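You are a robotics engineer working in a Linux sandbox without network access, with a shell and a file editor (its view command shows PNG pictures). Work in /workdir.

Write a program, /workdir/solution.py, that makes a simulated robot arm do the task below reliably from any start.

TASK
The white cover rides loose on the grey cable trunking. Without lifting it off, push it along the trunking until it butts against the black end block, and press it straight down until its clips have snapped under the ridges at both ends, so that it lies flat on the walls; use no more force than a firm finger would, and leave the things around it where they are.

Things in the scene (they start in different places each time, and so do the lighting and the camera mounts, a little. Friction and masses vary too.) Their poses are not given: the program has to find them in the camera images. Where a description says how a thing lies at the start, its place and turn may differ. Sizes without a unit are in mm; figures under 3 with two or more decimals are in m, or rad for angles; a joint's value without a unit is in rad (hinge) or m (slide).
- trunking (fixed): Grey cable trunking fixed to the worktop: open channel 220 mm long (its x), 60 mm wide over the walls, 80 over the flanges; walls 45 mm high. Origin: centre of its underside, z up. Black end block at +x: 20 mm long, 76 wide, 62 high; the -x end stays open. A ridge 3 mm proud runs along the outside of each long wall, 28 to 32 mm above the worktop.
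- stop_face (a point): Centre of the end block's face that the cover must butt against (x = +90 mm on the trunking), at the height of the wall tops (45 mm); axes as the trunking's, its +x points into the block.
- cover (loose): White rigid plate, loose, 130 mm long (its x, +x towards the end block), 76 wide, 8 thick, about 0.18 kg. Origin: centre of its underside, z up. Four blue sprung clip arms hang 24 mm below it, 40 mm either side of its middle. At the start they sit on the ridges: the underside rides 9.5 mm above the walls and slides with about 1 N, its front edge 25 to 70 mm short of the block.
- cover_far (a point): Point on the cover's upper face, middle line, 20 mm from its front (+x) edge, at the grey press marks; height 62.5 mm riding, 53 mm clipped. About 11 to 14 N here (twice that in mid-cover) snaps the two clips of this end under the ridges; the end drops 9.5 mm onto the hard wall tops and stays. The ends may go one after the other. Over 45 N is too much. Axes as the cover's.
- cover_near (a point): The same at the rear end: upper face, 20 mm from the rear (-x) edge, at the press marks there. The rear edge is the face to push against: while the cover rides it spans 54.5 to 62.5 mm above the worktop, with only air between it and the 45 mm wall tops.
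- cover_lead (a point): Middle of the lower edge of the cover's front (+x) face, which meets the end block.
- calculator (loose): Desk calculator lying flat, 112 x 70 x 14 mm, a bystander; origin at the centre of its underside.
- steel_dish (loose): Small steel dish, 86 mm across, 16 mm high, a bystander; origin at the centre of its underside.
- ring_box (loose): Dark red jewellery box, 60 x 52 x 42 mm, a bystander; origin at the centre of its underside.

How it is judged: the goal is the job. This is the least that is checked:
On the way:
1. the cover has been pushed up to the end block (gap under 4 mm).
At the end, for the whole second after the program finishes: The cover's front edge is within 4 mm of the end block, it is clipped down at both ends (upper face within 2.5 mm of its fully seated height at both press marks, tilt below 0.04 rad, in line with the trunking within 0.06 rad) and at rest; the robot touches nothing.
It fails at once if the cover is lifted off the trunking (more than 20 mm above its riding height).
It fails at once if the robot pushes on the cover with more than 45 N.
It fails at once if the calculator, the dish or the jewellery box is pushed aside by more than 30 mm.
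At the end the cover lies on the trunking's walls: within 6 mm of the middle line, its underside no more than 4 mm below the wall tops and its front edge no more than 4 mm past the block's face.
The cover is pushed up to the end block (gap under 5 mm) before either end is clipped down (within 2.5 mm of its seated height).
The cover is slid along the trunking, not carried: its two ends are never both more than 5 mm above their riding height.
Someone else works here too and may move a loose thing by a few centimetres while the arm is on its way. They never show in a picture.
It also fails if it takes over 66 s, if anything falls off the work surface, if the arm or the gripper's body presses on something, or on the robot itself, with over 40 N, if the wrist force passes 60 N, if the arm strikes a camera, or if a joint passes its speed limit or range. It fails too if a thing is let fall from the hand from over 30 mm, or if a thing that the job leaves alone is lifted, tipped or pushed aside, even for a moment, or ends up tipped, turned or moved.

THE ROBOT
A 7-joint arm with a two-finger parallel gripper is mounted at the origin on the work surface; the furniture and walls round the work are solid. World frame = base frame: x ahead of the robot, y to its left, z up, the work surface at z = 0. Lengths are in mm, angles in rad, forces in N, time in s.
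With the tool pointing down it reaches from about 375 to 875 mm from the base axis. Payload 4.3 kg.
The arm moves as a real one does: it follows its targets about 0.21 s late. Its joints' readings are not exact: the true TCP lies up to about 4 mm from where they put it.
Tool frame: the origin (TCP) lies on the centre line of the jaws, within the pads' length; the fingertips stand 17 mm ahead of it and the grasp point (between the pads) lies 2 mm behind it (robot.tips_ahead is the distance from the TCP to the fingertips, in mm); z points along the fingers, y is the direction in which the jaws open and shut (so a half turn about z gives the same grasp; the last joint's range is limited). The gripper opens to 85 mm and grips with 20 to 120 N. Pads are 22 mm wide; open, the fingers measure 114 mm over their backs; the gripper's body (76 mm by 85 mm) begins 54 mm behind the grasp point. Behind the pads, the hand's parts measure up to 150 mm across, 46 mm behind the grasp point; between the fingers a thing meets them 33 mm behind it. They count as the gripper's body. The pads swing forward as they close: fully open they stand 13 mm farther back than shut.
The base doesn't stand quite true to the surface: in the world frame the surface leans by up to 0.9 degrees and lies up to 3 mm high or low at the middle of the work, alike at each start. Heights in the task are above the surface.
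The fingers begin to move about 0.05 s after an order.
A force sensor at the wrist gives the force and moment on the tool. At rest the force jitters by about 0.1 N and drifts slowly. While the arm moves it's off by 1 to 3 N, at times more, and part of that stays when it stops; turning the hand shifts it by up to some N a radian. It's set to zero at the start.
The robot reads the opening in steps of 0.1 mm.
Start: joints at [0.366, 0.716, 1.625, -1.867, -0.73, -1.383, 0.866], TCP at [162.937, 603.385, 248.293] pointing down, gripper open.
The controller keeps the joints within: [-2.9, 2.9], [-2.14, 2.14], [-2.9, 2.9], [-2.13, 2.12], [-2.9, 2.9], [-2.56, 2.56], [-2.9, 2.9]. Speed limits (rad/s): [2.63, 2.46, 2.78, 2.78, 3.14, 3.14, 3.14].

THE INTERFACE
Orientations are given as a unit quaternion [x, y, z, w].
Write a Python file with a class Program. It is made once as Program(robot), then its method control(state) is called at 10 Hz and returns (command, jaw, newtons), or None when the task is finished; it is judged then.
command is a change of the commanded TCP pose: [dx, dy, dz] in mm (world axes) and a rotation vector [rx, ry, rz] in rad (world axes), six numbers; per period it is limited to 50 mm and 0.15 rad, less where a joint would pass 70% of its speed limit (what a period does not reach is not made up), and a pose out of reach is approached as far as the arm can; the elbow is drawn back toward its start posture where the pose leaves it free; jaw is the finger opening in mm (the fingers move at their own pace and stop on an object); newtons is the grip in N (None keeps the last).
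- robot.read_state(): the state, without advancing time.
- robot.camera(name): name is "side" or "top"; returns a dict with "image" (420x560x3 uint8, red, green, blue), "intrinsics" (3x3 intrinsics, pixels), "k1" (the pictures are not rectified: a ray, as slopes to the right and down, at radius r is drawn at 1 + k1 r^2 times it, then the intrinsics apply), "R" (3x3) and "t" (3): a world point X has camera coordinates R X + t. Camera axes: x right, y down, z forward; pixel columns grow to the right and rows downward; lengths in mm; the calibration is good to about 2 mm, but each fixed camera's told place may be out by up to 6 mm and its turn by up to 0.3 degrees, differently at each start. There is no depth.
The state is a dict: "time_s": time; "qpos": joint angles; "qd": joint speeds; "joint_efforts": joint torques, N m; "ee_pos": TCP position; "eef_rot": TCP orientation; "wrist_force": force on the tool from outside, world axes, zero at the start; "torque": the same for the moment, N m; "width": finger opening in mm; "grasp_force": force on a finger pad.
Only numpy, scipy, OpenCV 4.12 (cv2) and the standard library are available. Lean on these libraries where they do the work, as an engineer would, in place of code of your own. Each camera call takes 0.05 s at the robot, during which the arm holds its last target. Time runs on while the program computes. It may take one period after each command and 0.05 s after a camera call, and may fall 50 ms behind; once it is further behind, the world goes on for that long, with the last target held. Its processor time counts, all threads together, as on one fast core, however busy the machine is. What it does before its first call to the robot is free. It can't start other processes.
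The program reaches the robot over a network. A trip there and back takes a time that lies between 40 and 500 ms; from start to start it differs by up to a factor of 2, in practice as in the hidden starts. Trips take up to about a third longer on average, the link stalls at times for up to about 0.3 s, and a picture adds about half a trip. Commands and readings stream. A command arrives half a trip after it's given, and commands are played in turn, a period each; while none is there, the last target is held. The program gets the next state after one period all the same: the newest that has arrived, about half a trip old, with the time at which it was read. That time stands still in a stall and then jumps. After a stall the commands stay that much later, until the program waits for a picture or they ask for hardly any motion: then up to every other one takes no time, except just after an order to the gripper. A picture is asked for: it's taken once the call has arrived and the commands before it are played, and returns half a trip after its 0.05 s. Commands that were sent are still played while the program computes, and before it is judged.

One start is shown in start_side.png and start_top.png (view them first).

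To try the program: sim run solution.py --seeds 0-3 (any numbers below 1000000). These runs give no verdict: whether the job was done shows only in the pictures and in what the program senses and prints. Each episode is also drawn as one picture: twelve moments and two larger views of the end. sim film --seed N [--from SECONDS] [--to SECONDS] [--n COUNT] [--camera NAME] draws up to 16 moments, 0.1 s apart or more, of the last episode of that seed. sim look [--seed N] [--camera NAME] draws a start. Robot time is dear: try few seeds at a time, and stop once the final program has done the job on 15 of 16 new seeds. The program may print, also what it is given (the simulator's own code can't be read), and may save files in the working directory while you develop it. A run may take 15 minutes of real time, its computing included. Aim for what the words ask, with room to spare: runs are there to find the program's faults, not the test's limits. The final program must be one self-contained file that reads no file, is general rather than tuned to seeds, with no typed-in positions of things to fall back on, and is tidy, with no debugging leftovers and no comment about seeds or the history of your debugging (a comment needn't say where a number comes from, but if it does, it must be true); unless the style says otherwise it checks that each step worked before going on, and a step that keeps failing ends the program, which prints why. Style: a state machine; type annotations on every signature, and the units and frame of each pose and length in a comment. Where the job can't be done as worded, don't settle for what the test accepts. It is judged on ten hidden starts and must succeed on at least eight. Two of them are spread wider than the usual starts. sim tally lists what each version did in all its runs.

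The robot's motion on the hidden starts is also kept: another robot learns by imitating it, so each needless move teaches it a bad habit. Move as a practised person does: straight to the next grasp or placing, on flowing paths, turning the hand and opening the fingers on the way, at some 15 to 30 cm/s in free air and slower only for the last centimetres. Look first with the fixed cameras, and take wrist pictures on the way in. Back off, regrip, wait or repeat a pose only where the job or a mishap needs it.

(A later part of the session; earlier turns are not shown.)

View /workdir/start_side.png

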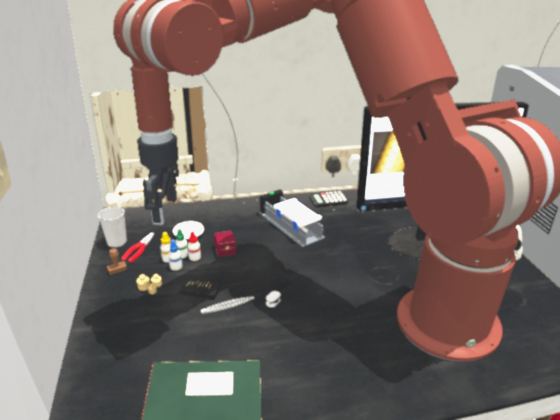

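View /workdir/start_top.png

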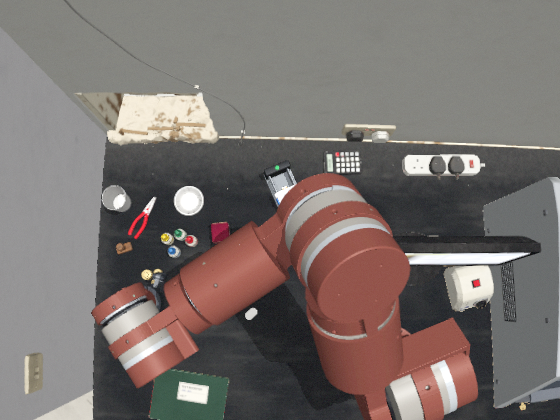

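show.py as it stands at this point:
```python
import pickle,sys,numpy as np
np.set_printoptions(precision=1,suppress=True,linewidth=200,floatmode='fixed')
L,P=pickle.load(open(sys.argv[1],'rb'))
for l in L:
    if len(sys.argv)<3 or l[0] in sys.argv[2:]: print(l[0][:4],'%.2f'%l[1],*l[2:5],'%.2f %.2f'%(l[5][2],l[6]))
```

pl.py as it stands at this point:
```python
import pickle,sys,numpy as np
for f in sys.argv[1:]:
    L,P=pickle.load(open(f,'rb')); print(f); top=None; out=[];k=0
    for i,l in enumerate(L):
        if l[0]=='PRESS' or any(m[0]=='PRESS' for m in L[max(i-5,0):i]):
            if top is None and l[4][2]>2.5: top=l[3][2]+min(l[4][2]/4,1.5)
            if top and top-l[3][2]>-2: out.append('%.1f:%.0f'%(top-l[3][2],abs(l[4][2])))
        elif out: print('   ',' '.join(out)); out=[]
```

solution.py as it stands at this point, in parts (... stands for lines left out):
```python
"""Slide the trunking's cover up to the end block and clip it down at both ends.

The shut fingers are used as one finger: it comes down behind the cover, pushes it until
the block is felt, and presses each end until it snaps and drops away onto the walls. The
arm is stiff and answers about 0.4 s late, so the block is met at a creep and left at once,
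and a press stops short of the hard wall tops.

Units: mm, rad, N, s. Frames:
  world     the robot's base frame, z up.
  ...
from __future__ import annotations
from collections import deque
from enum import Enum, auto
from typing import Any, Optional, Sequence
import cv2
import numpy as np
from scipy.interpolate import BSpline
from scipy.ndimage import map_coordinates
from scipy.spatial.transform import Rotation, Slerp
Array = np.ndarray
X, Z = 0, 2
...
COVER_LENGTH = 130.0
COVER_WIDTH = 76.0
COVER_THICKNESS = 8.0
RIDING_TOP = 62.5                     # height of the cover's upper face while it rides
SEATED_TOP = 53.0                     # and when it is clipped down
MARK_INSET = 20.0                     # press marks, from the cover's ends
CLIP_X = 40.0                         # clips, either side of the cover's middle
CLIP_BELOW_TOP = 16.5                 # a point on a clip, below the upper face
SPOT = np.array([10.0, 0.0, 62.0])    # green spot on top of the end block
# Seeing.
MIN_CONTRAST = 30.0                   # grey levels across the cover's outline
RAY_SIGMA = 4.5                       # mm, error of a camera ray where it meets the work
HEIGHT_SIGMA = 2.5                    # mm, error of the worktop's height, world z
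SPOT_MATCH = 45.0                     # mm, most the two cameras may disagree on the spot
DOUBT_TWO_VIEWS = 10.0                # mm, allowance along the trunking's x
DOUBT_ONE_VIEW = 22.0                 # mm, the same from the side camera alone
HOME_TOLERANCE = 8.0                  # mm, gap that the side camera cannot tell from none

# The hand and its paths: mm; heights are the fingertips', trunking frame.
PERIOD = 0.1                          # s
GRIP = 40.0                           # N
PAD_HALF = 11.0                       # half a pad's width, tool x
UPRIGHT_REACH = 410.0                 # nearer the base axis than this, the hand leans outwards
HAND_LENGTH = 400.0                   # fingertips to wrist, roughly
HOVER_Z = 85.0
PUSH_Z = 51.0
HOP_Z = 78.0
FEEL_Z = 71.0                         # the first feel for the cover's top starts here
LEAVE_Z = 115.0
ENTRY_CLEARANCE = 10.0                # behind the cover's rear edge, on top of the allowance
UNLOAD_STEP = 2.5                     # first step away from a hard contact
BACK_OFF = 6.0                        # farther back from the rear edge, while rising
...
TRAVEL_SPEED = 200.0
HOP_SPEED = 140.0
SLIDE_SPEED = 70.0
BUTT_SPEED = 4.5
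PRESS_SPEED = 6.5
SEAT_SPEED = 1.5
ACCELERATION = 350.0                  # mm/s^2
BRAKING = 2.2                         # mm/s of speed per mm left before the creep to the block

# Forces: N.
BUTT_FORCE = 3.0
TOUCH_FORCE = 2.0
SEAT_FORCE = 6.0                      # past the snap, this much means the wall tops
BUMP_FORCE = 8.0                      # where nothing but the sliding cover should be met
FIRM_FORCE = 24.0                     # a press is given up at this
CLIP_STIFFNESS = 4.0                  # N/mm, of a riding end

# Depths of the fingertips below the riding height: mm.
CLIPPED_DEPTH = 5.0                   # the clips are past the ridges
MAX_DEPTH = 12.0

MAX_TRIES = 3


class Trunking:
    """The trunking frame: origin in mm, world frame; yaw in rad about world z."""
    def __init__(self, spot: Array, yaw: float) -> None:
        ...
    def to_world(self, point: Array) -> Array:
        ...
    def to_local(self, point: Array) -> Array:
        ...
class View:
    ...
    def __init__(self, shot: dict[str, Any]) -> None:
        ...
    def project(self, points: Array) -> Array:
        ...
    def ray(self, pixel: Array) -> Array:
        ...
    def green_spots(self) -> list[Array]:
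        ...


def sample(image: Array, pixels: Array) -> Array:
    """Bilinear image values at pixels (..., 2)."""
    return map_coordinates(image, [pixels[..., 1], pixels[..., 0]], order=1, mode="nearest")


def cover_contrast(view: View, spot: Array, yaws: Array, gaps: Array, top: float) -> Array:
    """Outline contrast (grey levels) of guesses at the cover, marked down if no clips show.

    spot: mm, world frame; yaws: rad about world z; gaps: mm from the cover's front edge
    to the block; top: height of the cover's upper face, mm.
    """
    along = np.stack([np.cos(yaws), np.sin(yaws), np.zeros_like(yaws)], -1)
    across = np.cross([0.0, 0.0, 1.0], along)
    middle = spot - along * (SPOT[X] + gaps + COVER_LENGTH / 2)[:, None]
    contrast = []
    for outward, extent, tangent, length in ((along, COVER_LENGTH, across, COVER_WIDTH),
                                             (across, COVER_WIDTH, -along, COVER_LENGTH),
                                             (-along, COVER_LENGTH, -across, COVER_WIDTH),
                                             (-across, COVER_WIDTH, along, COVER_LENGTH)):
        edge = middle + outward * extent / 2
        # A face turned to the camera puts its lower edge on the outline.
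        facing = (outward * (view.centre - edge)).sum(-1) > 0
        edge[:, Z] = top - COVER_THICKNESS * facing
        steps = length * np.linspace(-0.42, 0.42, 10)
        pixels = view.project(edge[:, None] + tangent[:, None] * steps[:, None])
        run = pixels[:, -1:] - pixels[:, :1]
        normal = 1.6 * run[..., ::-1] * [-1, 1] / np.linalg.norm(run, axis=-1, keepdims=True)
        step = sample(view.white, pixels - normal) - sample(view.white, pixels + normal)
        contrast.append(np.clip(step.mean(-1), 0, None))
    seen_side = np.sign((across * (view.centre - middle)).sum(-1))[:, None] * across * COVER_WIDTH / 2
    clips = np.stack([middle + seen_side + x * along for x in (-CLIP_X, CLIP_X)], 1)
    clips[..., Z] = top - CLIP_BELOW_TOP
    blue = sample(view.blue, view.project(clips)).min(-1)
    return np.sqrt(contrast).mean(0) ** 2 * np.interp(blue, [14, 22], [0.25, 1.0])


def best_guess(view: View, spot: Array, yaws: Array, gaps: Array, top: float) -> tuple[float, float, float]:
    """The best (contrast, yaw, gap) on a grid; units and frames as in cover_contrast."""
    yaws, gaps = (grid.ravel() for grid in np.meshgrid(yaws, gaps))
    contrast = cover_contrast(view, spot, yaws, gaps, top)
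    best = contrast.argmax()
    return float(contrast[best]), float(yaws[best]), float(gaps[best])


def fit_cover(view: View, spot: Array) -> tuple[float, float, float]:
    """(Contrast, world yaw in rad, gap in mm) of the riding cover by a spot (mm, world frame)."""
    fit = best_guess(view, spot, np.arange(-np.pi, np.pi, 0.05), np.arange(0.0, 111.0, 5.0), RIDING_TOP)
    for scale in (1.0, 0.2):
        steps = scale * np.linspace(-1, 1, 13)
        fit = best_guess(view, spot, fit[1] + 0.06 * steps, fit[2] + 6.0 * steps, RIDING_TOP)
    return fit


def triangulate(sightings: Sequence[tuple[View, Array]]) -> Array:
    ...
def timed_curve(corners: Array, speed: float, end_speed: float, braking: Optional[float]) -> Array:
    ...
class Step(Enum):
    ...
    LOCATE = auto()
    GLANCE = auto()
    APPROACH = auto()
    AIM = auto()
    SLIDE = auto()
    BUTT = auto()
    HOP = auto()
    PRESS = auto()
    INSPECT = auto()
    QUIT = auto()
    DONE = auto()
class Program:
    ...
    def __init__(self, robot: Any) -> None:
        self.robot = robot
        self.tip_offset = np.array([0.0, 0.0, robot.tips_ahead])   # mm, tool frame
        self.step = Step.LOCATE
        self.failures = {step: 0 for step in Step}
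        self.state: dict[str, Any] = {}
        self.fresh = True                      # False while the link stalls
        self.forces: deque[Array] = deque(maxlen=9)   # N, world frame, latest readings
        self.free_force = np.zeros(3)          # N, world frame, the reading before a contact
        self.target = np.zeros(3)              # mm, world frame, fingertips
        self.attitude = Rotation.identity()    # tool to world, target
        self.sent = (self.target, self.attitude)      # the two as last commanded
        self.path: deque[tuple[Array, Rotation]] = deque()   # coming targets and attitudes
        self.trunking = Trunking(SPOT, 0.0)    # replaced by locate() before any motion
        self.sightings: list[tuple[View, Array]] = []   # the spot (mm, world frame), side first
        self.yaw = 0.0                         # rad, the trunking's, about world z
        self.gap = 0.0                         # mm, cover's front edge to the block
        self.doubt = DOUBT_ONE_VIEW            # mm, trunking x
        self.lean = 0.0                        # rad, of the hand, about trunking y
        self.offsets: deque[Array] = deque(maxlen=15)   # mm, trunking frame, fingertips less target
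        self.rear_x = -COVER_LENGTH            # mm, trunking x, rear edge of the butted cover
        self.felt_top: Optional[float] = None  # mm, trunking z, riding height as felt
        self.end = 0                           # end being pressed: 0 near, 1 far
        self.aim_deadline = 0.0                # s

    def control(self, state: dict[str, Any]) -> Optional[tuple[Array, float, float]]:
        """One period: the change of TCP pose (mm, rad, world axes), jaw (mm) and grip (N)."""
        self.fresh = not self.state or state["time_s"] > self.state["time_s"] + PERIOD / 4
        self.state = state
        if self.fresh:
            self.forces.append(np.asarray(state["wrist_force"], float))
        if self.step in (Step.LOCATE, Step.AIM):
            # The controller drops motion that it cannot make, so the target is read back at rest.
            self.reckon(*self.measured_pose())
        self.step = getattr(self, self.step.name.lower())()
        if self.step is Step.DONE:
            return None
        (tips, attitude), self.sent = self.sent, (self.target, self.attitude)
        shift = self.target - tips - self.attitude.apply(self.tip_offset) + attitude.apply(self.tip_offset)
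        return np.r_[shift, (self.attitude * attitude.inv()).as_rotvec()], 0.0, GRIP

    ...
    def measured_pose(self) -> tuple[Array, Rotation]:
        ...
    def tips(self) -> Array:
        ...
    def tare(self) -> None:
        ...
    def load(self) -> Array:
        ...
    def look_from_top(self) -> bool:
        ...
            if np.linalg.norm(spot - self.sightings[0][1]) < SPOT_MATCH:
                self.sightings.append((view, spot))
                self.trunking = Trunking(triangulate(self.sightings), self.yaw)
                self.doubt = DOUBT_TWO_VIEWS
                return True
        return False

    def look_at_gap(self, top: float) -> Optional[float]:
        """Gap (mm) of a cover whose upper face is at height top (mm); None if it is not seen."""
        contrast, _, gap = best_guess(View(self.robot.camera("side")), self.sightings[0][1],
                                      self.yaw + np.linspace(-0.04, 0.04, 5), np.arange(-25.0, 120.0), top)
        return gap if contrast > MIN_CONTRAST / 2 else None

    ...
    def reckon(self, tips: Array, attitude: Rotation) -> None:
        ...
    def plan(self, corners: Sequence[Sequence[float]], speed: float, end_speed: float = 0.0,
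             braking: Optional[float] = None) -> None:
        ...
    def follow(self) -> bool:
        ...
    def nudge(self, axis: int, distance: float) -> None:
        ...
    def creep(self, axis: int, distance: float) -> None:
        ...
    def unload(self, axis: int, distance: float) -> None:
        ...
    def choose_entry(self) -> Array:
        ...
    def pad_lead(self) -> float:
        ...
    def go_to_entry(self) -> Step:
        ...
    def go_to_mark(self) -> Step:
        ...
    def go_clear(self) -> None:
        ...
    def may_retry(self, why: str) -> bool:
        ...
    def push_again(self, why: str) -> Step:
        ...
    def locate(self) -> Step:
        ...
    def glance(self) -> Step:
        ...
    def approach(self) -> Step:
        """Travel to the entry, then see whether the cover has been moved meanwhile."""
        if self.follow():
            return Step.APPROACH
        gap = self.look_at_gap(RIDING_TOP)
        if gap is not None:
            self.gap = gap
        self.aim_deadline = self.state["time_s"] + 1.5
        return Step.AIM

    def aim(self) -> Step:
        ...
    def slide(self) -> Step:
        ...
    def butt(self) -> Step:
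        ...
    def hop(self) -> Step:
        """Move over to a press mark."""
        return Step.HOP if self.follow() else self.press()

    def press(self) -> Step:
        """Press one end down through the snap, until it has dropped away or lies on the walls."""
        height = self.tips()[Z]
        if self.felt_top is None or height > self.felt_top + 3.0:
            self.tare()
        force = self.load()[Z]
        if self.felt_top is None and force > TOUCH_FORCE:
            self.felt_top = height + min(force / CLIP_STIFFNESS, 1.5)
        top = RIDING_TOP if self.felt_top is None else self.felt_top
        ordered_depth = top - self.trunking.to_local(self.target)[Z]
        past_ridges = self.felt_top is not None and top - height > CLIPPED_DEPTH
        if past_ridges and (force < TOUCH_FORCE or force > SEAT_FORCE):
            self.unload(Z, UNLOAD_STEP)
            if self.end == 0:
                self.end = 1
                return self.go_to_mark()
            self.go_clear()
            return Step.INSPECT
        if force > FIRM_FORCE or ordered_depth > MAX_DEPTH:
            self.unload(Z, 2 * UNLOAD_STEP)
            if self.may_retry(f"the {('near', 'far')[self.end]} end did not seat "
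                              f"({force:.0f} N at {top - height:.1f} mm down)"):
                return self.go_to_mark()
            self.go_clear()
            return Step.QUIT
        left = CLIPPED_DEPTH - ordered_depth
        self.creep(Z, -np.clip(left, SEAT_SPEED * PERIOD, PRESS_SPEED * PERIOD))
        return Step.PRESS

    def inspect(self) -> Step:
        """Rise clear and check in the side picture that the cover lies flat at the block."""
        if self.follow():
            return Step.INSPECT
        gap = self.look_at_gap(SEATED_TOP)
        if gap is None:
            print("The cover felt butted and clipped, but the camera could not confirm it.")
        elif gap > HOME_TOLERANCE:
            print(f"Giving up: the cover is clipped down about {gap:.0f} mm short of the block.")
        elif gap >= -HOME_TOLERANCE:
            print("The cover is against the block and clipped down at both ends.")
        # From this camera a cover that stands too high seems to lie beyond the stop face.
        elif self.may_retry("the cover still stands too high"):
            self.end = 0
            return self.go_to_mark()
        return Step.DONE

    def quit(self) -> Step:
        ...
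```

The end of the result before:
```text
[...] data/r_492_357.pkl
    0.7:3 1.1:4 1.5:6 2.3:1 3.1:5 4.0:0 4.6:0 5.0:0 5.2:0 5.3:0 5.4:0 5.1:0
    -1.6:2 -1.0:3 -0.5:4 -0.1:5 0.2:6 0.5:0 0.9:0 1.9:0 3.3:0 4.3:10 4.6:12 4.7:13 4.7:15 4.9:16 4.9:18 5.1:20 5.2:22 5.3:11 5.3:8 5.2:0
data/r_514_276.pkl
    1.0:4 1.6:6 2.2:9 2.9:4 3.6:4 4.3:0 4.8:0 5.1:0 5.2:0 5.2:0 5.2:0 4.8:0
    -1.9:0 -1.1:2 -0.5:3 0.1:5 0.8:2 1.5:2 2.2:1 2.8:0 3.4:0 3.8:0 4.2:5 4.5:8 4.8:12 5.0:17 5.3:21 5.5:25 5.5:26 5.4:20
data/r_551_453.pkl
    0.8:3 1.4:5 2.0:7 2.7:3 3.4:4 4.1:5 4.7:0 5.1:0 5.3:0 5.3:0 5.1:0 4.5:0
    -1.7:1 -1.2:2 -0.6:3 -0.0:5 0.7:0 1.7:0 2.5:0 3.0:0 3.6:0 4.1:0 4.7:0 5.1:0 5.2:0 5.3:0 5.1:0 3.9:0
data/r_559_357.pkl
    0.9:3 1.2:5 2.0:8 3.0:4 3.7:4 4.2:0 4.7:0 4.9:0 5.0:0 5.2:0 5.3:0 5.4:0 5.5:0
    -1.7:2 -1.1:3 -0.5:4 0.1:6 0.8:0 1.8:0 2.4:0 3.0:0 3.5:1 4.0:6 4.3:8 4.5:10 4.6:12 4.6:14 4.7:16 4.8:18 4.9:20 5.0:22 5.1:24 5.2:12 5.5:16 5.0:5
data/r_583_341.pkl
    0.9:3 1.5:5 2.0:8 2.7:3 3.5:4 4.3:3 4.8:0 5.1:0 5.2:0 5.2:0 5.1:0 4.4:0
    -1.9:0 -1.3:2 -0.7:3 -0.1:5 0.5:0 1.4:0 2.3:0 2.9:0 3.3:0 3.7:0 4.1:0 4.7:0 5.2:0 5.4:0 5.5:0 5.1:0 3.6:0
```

```bash
cd /workdir; cat > fin.py <<'E'
import pickle,sys,cv2,numpy as np
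from solution import *
I=[]
for f in sys.argv[1:]:
    L,P=pickle.load(open(f,'rb')); v=View(P[0][1]); c,yaw,gap,sp=max([(*fit_cover(v,l),l) for l in v.green_spots()],key=lambda a:a[0])
    T=Trunking(sp,yaw); z=7
    px=v.project(T.to_world(np.array([[x,y,h] for x in(0,-130) for y in(-38,38) for h in(45,53.)]))); c=np.round(px.mean(0)).astype(int)-[32,20]
    im=cv2.resize(np.ascontiguousarray(P[-1][1]['image'][c[1]:c[1]+50,c[0]:c[0]+66,::-1]),None,fx=z,fy=z,interpolation=cv2.INTER_CUBIC)
    cv2.polylines(im,[cv2.convexHull((((px-c+.5)*z-.5)*16).astype(np.int32))],True,(0,0,255),1,cv2.LINE_AA,4)
    cv2.putText(im,f,(3,15),0,.5,(0,255,255)); I.append(im)
while len(I)%4: I.append(0*im)
cv2.imwrite('a.png',np.vstack([np.hstack(I[k:k+4]) for k in range(0,len(I),4)]))
E
python3 fin.py data/r_* old/r_*; python3 show.py data/r_514_276.pkl | tail -75
```

View /workdir/a.png

```text
HOP 6.70 [-140.8   -0.8   78.0] [-155.1   -2.3   62.9] [ 0.6 -0.0 -2.0] -0.16 0.17
HOP 6.80 [-129.6   -0.4   77.6] [-156.0   -1.6   69.6] [ 1.0  0.2 -1.3] -0.17 0.11
HOP 6.90 [-121.7   -0.2   75.9] [-154.7   -0.7   73.5] [-0.1  0.4 -1.4] -0.17 0.11
HOP 7.00 [-117.8   -0.0   73.1] [-145.8    0.1   76.7] [ 1.1 -0.4 -1.3] -0.17 0.24
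HOP 7.10 [-117.2   -0.0   71.0] [-132.9    0.8   78.9] [ 0.8  0.3 -0.9] -0.17 0.25
PRES 7.20 [-117.2   -0.0   70.3] [-122.8   -0.1   78.1] [1.1 0.2 0.4] -0.17 0.16
PRES 7.30 [-117.2   -0.0   69.7] [-118.1   -0.5   74.8] [0.3 0.4 0.2] -0.17 0.10
PRES 7.40 [-117.2   -0.0   69.0] [-117.8   -0.4   71.4] [ 0.1 -0.0  0.2] -0.16 0.05
PRES 7.50 [-117.2   -0.0   68.4] [-118.2   -0.3   70.0] [-0.1 -0.2  0.2] -0.16 0.02
PRES 7.60 [-117.2   -0.0   67.7] [-117.0   -0.3   69.9] [ 0.1 -0.2  0.0] -0.16 0.05
PRES 7.70 [-117.2   -0.0   67.1] [-115.4   -0.2   69.8] [-0.1 -0.4  0.2] -0.15 0.03
PRES 7.80 [-117.2   -0.0   66.4] [-114.5    0.0   69.5] [ 0.0 -0.0  0.2] -0.15 0.02
PRES 7.90 [-117.2   -0.0   65.8] [-113.9    0.2   68.8] [ 0.1 -0.1  0.1] -0.15 0.02
PRES 8.00 [-117.2   -0.0   65.1] [-113.6    0.1   67.9] [ 0.2 -0.1 -0.1] -0.15 0.02
PRES 8.10 [-117.2   -0.0   64.5] [-113.3    0.1   67.2] [0.1 0.2 0.1] -0.15 0.02
PRES 8.20 [-117.2   -0.0   63.8] [-112.9    0.1   66.6] [ 0.0  0.3 -0.1] -0.15 0.02
PRES 8.30 [-117.2   -0.0   63.2] [-112.6    0.2   66.1] [-0.2  0.0  0.0] -0.15 0.01
PRES 8.40 [-117.2   -0.0   62.5] [-112.3    0.2   65.5] [-0.1 -0.1 -0.3] -0.15 0.02
PRES 8.50 [-117.2   -0.0   61.9] [-112.0    0.2   64.9] [-0.1  0.5 -0.1] -0.15 0.01
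PRES 8.60 [-117.2   -0.0   61.2] [-112.1    0.2   64.3] [ 0.0 -0.0 -0.3] -0.15 0.02
PRES 8.70 [-117.2   -0.0   60.6] [-113.0   -0.0   63.3] [0.1 0.4 0.5] -0.15 0.02
PRES 8.80 [-117.2   -0.0   59.9] [-113.7   -0.3   62.5] [-0.0 -0.0  3.9] -0.15 0.02
PRES 8.90 [-117.2   -0.0   59.3] [-113.9   -0.3   61.9] [-0.7 -0.4  6.0] -0.15 0.01
PRES 9.00 [-117.2   -0.0   58.6] [-113.8   -0.4   61.3] [-0.7 -0.3  8.9] -0.15 0.01
PRES 9.10 [-117.2   -0.0   58.5] [-113.8   -0.5   60.6] [-0.6 -1.3  3.8] -0.15 0.02
PRES 9.20 [-117.2   -0.0   58.3] [-114.0   -0.5   59.9] [-0.7 -1.1  4.5] -0.14 0.01
PRES 9.30 [-117.2   -0.0   58.2] [-114.1   -0.6   59.2] [-0.2  0.4 -0.3] -0.14 0.01
PRES 9.40 [-117.2   -0.0   58.0] [-114.2   -0.4   58.7] [0.4 0.1 0.1] -0.14 0.01
HOP 9.50 [-113.6   -0.0   60.5] [-114.2   -0.2   58.4] [0.2 0.3 0.2] -0.14 0.02
HOP 9.60 [-113.6   -0.0   62.0] [-114.2   -0.1   58.3] [-0.0  0.1  0.1] -0.14 0.00
HOP 9.70 [-112.3   -0.0   66.2] [-114.1   -0.1   58.3] [-0.0  0.1  0.4] -0.14 0.00
HOP 9.80 [-108.0   -0.0   70.9] [-114.2   -0.1   58.3] [0.2 0.1 0.0] -0.14 0.00
HOP 9.90 [-99.9  -0.0  74.7] [-114.3    0.0   58.7] [ 0.2  0.0 -0.2] -0.14 0.05
HOP 10.00 [-88.4  -0.0  77.0] [-116.9    0.4   60.7] [-0.3  0.2 -0.3] -0.14 0.14
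HOP 10.00 [-75.6  -0.0  77.9] [-116.9    0.4   60.7] [-0.3  0.2 -0.3] -0.14 0.14
HOP 10.00 [-62.7  -0.0  77.9] [-116.9    0.4   60.7] [-0.3  0.2 -0.3] -0.14 0.14
HOP 10.30 [-50.0  -0.0  77.4] [-100.1    0.8   74.5] [ 0.5  0.2 -0.1] -0.14 0.08
HOP 10.40 [-39.3  -0.0  76.1] [-98.6  -0.5  75.7] [-0.5  0.1 -0.3] -0.14 0.10
HOP 10.50 [-31.8  -0.0  74.1] [-94.6  -1.9  77.4] [-0.9 -0.5 -0.1] -0.14 0.19
HOP 10.60 [-27.8  -0.0  71.4] [-82.3  -0.9  78.9] [-0.1  0.1 -0.3] -0.12 0.29
HOP 10.70 [-27.2  -0.0  69.5] [-67.7   0.7  78.8] [ 0.3 -0.4  0.5] -0.09 0.31
PRES 10.80 [-27.2  -0.0  68.8] [-55.7   0.8  77.4] [ 0.0 -0.2 -0.5] -0.06 0.35
PRES 10.90 [-27.2  -0.0  68.2] [-45.1   0.3  76.0] [-0.1 -0.3  0.3] -0.02 0.38
PRES 11.00 [-27.2  -0.0  67.5] [-36.1   0.2  74.5] [0.2 0.3 0.1] 0.02 0.40
PRES 11.10 [-27.2  -0.0  66.9] [-29.5   0.2  72.7] [-0.4  0.0 -0.1] 0.06 0.39
PRES 11.20 [-27.2  -0.0  66.2] [-24.1   0.4  71.0] [ 0.2 -0.0  0.1] 0.10 0.36
PRES 11.30 [-27.2  -0.0  65.6] [-23.5   0.1  68.8] [ 0.0 -0.0  0.1] 0.13 0.33
PRES 11.40 [-27.2  -0.0  64.9] [-25.0  -0.2  67.5] [-0.2  0.5 -0.2] 0.16 0.29
PRES 11.50 [-27.2  -0.0  64.3] [-25.2  -0.3  67.0] [ 0.0  0.0 -0.2] 0.19 0.25
PRES 11.60 [-27.2  -0.0  63.6] [-26.5  -0.4  66.8] [0.0 0.1 0.1] 0.21 0.22
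PRES 11.70 [-27.2  -0.0  63.0] [-27.5  -0.5  66.6] [ 0.0 -0.1  0.0] 0.23 0.20
PRES 11.80 [-27.2  -0.0  62.3] [-27.4  -0.2  66.2] [0.2 0.2 0.3] 0.25 0.19
PRES 11.90 [-27.2  -0.0  61.7] [-27.4  -0.0  65.4] [0.0 0.4 0.2] 0.27 0.17
PRES 12.00 [-27.2  -0.0  61.0] [-27.5   0.0  64.6] [ 1.5 -0.0  2.4] 0.29 0.15
PRES 12.10 [-27.2  -0.0  60.4] [-27.5  -0.0  64.0] [1.4 0.8 3.3] 0.30 0.13
PRES 12.20 [-27.2  -0.0  59.7] [-27.5  -0.0  63.4] [1.5 0.7 5.0] 0.31 0.12
PRES 12.30 [-27.2  -0.0  59.1] [-27.8  -0.1  62.7] [1.2 0.4 1.6] 0.32 0.11
PRES 12.40 [-27.2  -0.0  58.5] [-27.8  -0.1  62.0] [1.4 0.2 2.3] 0.33 0.10
PRES 12.50 [-27.2  -0.0  58.3] [-28.0  -0.2  61.3] [ 0.6 -1.1  1.2] 0.34 0.09
PRES 12.60 [-27.2  -0.0  58.2] [-28.0  -0.2  60.7] [0.1 0.2 0.1] 0.35 0.08
PRES 12.70 [-27.2  -0.0  58.0] [-28.0  -0.1  60.1] [ 0.2  0.1 -0.2] 0.36 0.08
PRES 12.80 [-27.2  -0.0  57.9] [-27.8  -0.1  59.7] [-0.3  0.1  0.1] 0.37 0.07
PRES 12.90 [-27.2  -0.0  57.7] [-27.6  -0.1  59.3] [-0.8  0.8  4.8] 0.37 0.06
PRES 13.00 [-27.2  -0.0  57.6] [-27.5  -0.1  59.0] [-0.7  1.3  8.2] 0.38 0.06
PRES 13.10 [-27.2  -0.0  57.4] [-27.4   0.1  58.7] [-1.3  1.6 12.0] 0.38 0.05
INSP 13.20 [-27.5  -0.1  59.9] [-27.3   0.1  58.4] [-2.0  2.2 16.8] 0.39 0.05
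INSP 13.30 [-27.5  -0.1  61.7] [-27.4   0.2  58.2] [-2.8  2.8 21.3] 0.39 0.04
INSP 13.40 [-27.5  -0.1  66.8] [-27.3   0.3  58.0] [-4.0  3.1 24.8] 0.40 0.04
INSP 13.50 [-27.5  -0.1  75.4] [-27.3   0.3  58.0] [-5.1  3.5 26.0] 0.40 0.04
INSP 13.60 [-27.5  -0.1  87.5] [-27.2   0.3  58.1] [-6.2  1.5 19.8] 0.41 0.04
INSP 13.70 [-27.5  -0.1  99.5] [-27.1   0.6  58.7] [-5.2  0.8  4.9] 0.41 0.05
INSP 13.80 [-27.5  -0.1 108.1] [-26.3   1.1  60.3] [ 0.4  0.1 -0.3] 0.42 0.06
INSP 13.90 [-27.5  -0.1 113.3] [-27.3   0.2  64.2] [-0.2  0.3 -1.0] 0.42 0.16
INSP 14.00 [-27.5  -0.1 115.0] [-28.4  -0.8  71.1] [ 0.7  0.2 -0.7] 0.43 0.19
DONE 14.10 [-27.5  -0.1 115.0] [-30.5  -0.4  80.7] [ 0.6  0.6 -0.2] 0.45 0.24
```

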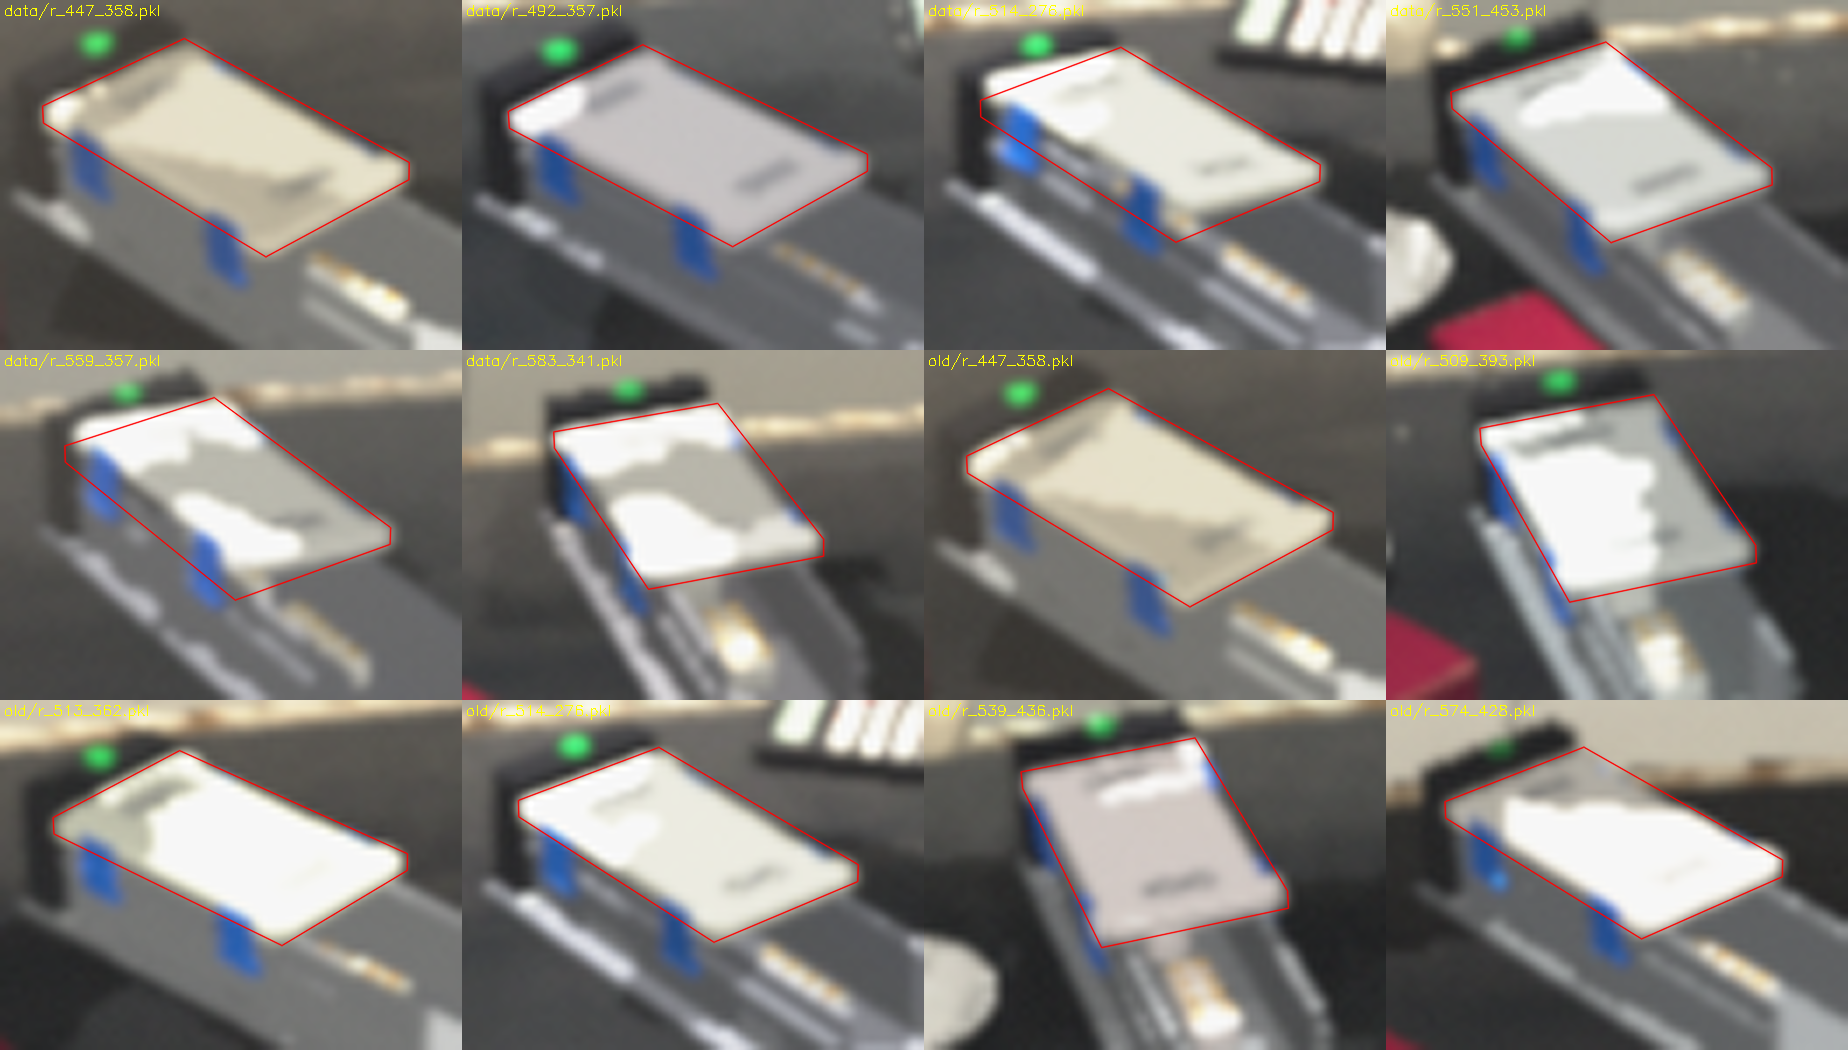

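```bash
cd /workdir; python3 - <<'E'
s=open('solution.py').read()
def rep(a,b):
    global s
    assert s.count(a)==1,a
    s=s.replace(a,b)
rep(s[s.index("The shut fingers are used"):s.index("\nUnits:")],
'''The shut fingers come down behind the cover and push it until the block is felt. Then they
spread across its width, so that it cannot roll, and press each end through its snap. The
arm is stiff and answers about 0.4 s late, so contacts are met at a creep and left at once,
and the last press stops short of the hard wall tops: the clips pull the cover down.
''')
rep('''
# Seeing.
''','''
# Ways the cover can lie: upper face's height at its middle (mm), slopes along trunking x and y.
Lie = tuple[float, float, float]
RIDING: Lie = (RIDING_TOP, 0.0, 0.0)
SEATED: Lie = (SEATED_TOP, 0.0, 0.0)
TILTED: tuple[Lie, ...] = ((59.0, 0.09, 0.0), (59.0, -0.09, 0.0), (58.0, 0.0, 0.15), (58.0, 0.0, -0.15))

# Seeing.
''')
rep("HOME_TOLERANCE = 8.0","HOME_TOLERANCE = 6.0")
rep("def cover_contrast(view: View, spot: Array, yaws: Array, gaps: Array, top: float)","def cover_contrast(view: View, spot: Array, yaws: Array, gaps: Array, lie: Lie)")
rep('''    to the block; top: height of the cover's upper face, mm.
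    """
''','''    to the block.
    """
    top, pitch, roll = lie
''')
rep('''    contrast = []
''','''    middle[:, Z], along[:, Z], across[:, Z] = top, pitch, roll
    contrast = []
''')
rep("edge[:, Z] = top - COVER_THICKNESS * facing","edge[:, Z] -= COVER_THICKNESS * facing")
rep("clips[..., Z] = top - CLIP_BELOW_TOP","clips[..., Z] -= CLIP_BELOW_TOP")
rep("gaps: Array, top: float) -> tuple","gaps: Array, lie: Lie) -> tuple")
rep("cover_contrast(view, spot, yaws, gaps, top)","cover_contrast(view, spot, yaws, gaps, lie)")
rep("5.0), RIDING_TOP)","5.0), RIDING)")
rep("steps, RIDING_TOP)","steps, RIDING)")
rep(s[s.index("    def look_at_gap"):s.index("    # Moving")],'''    def look_at_cover(self, lies: Sequence[Lie]) -> Optional[tuple[float, Lie]]:
        """The cover's gap to the block (mm) and the lie that fits it best; None if it is not seen."""
        view = View(self.robot.camera("side"))
        yaws, gaps = self.yaw + np.linspace(-0.02, 0.02, 3), np.arange(-HOME_TOLERANCE, 120.0)
        (contrast, _, gap), lie = max((best_guess(view, self.sightings[0][1], yaws, gaps, lie), lie)
                                      for lie in lies)
        return (gap, lie) if contrast > MIN_CONTRAST / 2 else None

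''')
rep('''        gap = self.look_at_gap(RIDING_TOP)
        if gap is not None:
            self.gap = gap
''','''        seen = self.look_at_cover([RIDING])
        if seen is not None:
            self.gap = seen[0]
''')
rep(s[s.index("        gap = self.look_at_gap(SEATED_TOP)"):s.index("            self.end = 0\n            return")],'''        seen = self.look_at_cover([SEATED, *TILTED])
        if seen is None:
            print("The cover felt butted and clipped, but the camera could not confirm it.")
            return Step.DONE
        gap, lie = seen
        if lie == SEATED and gap > HOME_TOLERANCE:
            print(f"Giving up: the cover is clipped down about {gap:.0f} mm short of the block.")
        elif lie == SEATED:
            print("The cover is against the block and clipped down at both ends.")
        elif self.may_retry("the cover does not lie flat"):
''')
rep("PAD_HALF = 11.0 ","SPREAD = 36.0                         # finger opening for the presses\nPAD_HALF = 11.0 ")
rep(".as_rotvec()], 0.0, GRIP",".as_rotvec()], self.jaw, GRIP")
rep("        self.path: deque","        self.jaw = 0.0                         # mm, finger opening\n        self.path: deque")
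rep('''        """Move over to a press mark."""
''','''        """Move over to a press mark, spreading the fingers once they are out of the channel."""
        if self.tips()[Z] > PUSH_Z + 4.0 or not self.path:
            self.jaw = SPREAD
''')
rep('''# Depths of the fingertips below the riding height: mm.
CLIPPED_DEPTH = 5.0                   # the clips are past the ridges
''','''# Depths of the fingertips below the near end's riding height: mm; pairs are (near, far).
# The near end goes first and is pressed onto the walls, cushioned by the far clips.
CREEP_DEPTH = (6.2, 5.5)              # the press slows to a creep
DROPPED_DEPTH = (7.8, 5.3)            # nothing felt down here: the end has dropped home
SEAT_DEPTH = 6.3                      # resistance below this is the walls, not the clips
''')
rep("SEAT_FORCE = 6.0                      # past the snap, this much means the wall tops\n","SEAT_FORCE = 5.0\n")
rep('''        past_ridges = self.felt_top is not None and top - height > CLIPPED_DEPTH
        if past_ridges and (force < TOUCH_FORCE or force > SEAT_FORCE):
''','''        dropped = force < TOUCH_FORCE and top - height > DROPPED_DEPTH[self.end]
        on_walls = force > SEAT_FORCE and top - height > SEAT_DEPTH
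        if self.felt_top is not None and (dropped or on_walls):
''')
rep("left = CLIPPED_DEPTH -","left = CREEP_DEPTH[self.end] -")
open('solution.py','w').write(s)
d=open('devtail.py').read()
d=d.replace("look_at_gap","look_at_cover")
open('devtail.py','w').write(d)
E
cat > lies.py <<'E'
import pickle,sys,numpy as np
from solution import *
for f in sys.argv[1:]:
    L,P=pickle.load(open(f,'rb')); v=View(P[0][1]); c,yaw,gap,sp=max([(*fit_cover(v,l),l) for l in v.green_spots()],key=lambda a:a[0])
    v=View(P[-1][1])
    print(f,'%.0f'%c,['%.0f@%.0f'%best_guess(v,sp,yaw+np.linspace(-.02,.02,3),np.arange(-6,120.),l)[::2] for l in (SEATED,*TILTED,RIDING)])
E
python3 lies.py data/r_* old/r_*; mkdir -p old2; mv data/r_* old2
cat solution.py devtail.py > dev.py; sim run dev.py --seeds 38; sim run dev.py --seeds 101-103; python3 pl.py data/r_*; python3 lies.py data/r_*; python3 fin.py data/r_*; python3 show.py data/r_551_453.pkl BUTT HOP | grep -B6 -A12 -m1 HOP
```

View /workdir/a.png

```text
data/r_447_358.pkl 104 ['75@0', '33@8', '44@7', '64@7', '33@5', '38@12']
data/r_492_357.pkl 140 ['94@1', '49@10', '59@6', '89@8', '46@6', '54@13']
data/r_514_276.pkl 149 ['71@-6', '58@4', '41@-2', '111@-1', '25@0', '59@5']
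data/r_551_453.pkl 141 ['102@0', '52@12', '75@8', '101@7', '51@8', '66@16']
data/r_559_357.pkl 121 ['55@-5', '41@5', '46@-3', '99@1', '18@5', '52@6']
data/r_583_341.pkl 135 ['113@-4', '62@14', '82@5', '109@6', '74@6', '98@13']
old/r_447_358.pkl 104 ['76@0', '35@8', '43@6', '66@7', '33@4', '40@10']
old/r_509_393.pkl 141 ['99@-2', '63@17', '72@5', '104@7', '58@7', '88@13']
old/r_513_362.pkl 129 ['120@-2', '60@8', '78@4', '110@4', '57@4', '71@9']
old/r_514_276.pkl 149 ['118@0', '64@10', '73@6', '110@6', '61@5', '72@12']
old/r_539_436.pkl 135 ['90@-1', '54@15', '70@7', '89@7', '61@8', '82@14']
old/r_574_428.pkl 58 ['108@-1', '63@7', '73@10', '102@6', '55@5', '75@12']
seed 38: ran (17.17 s, 0.06 s of it while the program computed)
  peaks (forces smoothed over 0.04 s; joint_speed as a share of its limit): {'wrist_N': 10.33, 'joint_speed': 0.66}
  printed:
    The cover is against the block and clipped down at both ends.
    data/r_514_276.pkl yaw 27.0 gaps [(27.2, (26.0, (62.5, 0.0, 0.0))), (26.0, (-2.0, (53.0, 0.0, 0.0)))] stop err -7.2 top 62.6 top-side [ 3.3 13.9] minq4 -2.125
    lean 0.04 peak x 7 z 10
seed 38 drawn, picture: /workdir/pics/film_24_38.png
1 run
seed 101: ran (17.67 s, 0.07 s of it while the program computed)
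  peaks (forces smoothed over 0.04 s; joint_speed as a share of its limit): {'wrist_N': 24.73, 'joint_speed': 0.55}
  printed:
    The cover is against the block and clipped down at both ends.
    data/r_551_453.pkl yaw 26.0 gaps [(55.4, (55.0, (62.5, 0.0, 0.0))), (55.0, (1.0, (53.0, 0.0, 0.0)))] stop err -0.6 top 65.5 top-side [-10.    1.3] minq4 -2.124
    lean 0.00 peak x 27 z 10
seed 102: ran (17.92 s, 0.07 s of it while the program computed)
  peaks (forces smoothed over 0.04 s; joint_speed as a share of its limit): {'wrist_N': 19.55, 'joint_speed': 0.65}
  printed:
    The cover is against the block and clipped down at both ends.
    data/r_559_357.pkl yaw 25.7 gaps [(61.0, (61.0, (62.5, 0.0, 0.0))), (61.0, (-2.0, (53.0, 0.0, 0.0)))] stop err -3.2 top 64.1 top-side [ 8.4 10.7] minq4 -2.125
    lean 0.00 peak x 19 z 10
seed 103: ran (17.17 s, 0.07 s of it while the program computed)
  peaks (forces smoothed over 0.04 s; joint_speed as a share of its limit): {'wrist_N': 9.14, 'joint_speed': 0.67}
  printed:
    The cover is against the block and clipped down at both ends.
    data/r_492_357.pkl yaw 33.7 gaps [(29.8, (30.0, (62.5, 0.0, 0.0))), (30.0, (1.0, (53.0, 0.0, 0.0)))] stop err -4.2 top 63.1 top-side [-1.2  4.8] minq4 -2.125
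    lean 0.00 peak x 8 z 8
seed 101 drawn, picture: /workdir/pics/film_27_101.png
seed 102 drawn, picture: /workdir/pics/film_27_102.png
seed 103 drawn, picture: /workdir/pics/film_27_103.png
3 run
data/r_492_357.pkl
    0.6:3 1.5:6 2.7:4 3.6:0 4.5:0 5.2:0 5.7:0 6.1:0 6.3:0 6.4:0 6.6:0 6.8:0 6.9:1 7.1:3 7.2:4 7.3:5 7.5:7 7.5:8 7.6:8 7.4:4
    -1.6:1 -1.0:3 -0.5:4 -0.1:4 0.3:0 0.6:1 1.1:0 1.8:0 3.5:0 4.6:0 5.2:0 5.5:0 5.6:0 5.6:0 5.5:0 5.2:0
data/r_514_276.pkl
    0.8:3 1.4:5 2.0:8 2.6:3 3.3:0 4.1:0 4.8:1 5.4:0 5.9:1 6.2:0 6.3:0 6.5:0 6.5:0 6.5:0 6.9:0 7.0:1 7.0:1 7.1:2 7.1:3 7.3:4 7.4:6 7.5:8 7.6:10 7.6:10 7.7:10
    -1.9:0 -1.1:1 -0.4:4 0.1:5 0.7:0 1.5:0 2.3:0 2.9:0 3.4:0 3.9:0 4.3:0 4.7:0 5.0:0 5.3:0 5.6:0 5.7:0 6.0:0 6.2:0 6.0:0
data/r_551_453.pkl
    0.7:3 1.3:4 2.0:7 2.6:9 3.2:5 4.0:1 4.8:0 5.4:0 5.9:0 6.2:0 6.4:0 6.5:0 6.7:0 6.9:0 7.0:0 7.2:0 7.3:2 7.4:3 7.6:5 7.7:7 7.8:8 7.9:10 7.7:5 7.3:0
    -1.7:0 -1.2:0 -0.6:3 -0.1:4 0.7:0 1.6:0 2.4:0 3.1:0 3.6:0 4.1:0 4.8:0 5.3:0 5.6:0 5.7:0 5.5:0 4.3:0
data/r_559_357.pkl
    1.2:5 2.4:9 3.3:0 4.1:0 5.0:1 5.5:0 5.7:0 5.9:0 6.0:0 6.1:0 6.2:0 6.5:0 6.8:0 6.9:1 7.0:1 7.0:2 7.2:4 7.3:6 7.5:8 7.5:9 7.6:10 7.6:10
    -1.7:1 -1.2:2 -0.6:3 -0.0:5 0.7:2 1.5:0 2.3:0 2.8:0 3.4:0 4.0:0 4.5:0 5.0:0 5.2:0 5.3:0 5.3:0 5.5:0 4.9:0
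data/r_492_357.pkl 140 ['94@1', '48@10', '59@6', '90@7', '45@6', '54@12']
data/r_514_276.pkl 149 ['118@-2', '64@10', '73@5', '111@6', '61@5', '72@11']
data/r_551_453.pkl 141 ['101@1', '51@12', '74@9', '101@8', '51@8', '65@16']
data/r_559_357.pkl 121 ['106@-2', '53@10', '71@5', '98@5', '55@5', '69@12']
BUTT 6.81 [-143.8   -0.0   51.0] [-144.0    0.1   50.1] [ 0.0 -0.1  0.1] 0.55 0.04
BUTT 6.91 [-143.4   -0.0   51.0] [-143.5    0.2   50.1] [-0.2 -0.2 -0.3] 0.56 0.03
BUTT 7.01 [-142.9   -0.0   51.0] [-143.1    0.1   50.1] [0.0 0.1 0.1] 0.56 0.04
BUTT 7.11 [-142.5   -0.0   51.0] [-142.6    0.2   50.1] [-0.0  0.1 -0.3] 0.56 0.04
BUTT 7.21 [-142.0   -0.0   51.0] [-142.2    0.2   50.1] [ 0.0 -0.0 -0.2] 0.57 0.03
BUTT 7.31 [-141.6   -0.0   51.0] [-141.8    0.2   50.1] [-0.2  0.2  0.0] 0.57 0.04
HOP 7.41 [-146.6    0.2   50.1] [-141.6    0.1   50.0] [-5.0  1.0  0.6] 0.57 0.04
HOP 7.51 [-148.1    0.2   50.4] [-141.5    0.2   49.9] [-9.8  1.6  0.7] 0.58 0.04
HOP 7.61 [-150.9    0.2   53.3] [-141.5    0.2   49.8] [-13.9   2.1   1.3] 0.58 0.04
HOP 7.71 [-152.4    0.2   60.1] [-141.3    0.5   49.9] [-26.6   0.4  -0.4] 0.58 0.04
HOP 7.81 [-152.1    0.2   67.7] [-141.7    0.4   49.7] [ 1.2 -0.2 -1.1] 0.58 0.05
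HOP 7.91 [-149.3    0.1   72.9] [-143.2   -0.1   49.8] [ 1.1 -0.4 -1.1] 0.58 0.08
HOP 8.01 [-143.4    0.1   76.4] [-146.0   -0.6   52.2] [ 1.0 -0.3 -1.1] 0.59 0.12
HOP 8.11 [-133.7    0.1   78.0] [-148.0    0.9   57.8] [ 0.8  0.1 -1.2] 0.59 0.15
HOP 8.21 [-122.7    0.0   77.6] [-149.4    0.9   65.2] [ 0.8 -0.1 -0.3] 0.60 0.17
HOP 8.31 [-115.0    0.0   75.9] [-150.1   -0.7   70.5] [ 0.7 -0.7 -0.9] 0.61 0.15
HOP 8.41 [-111.2    0.0   73.1] [-144.4   -1.0   74.9] [ 1.2 -0.2 -1.5] 0.62 0.22
HOP 8.51 [-110.6    0.0   71.0] [-133.8   -0.2   78.9] [ 0.5 -0.3 -0.5] 0.63 0.28
HOP 11.81 [-108.8   -0.0   59.7] [-108.8    0.0   57.9] [-1.1 -0.4  6.7] 0.88 0.03
```

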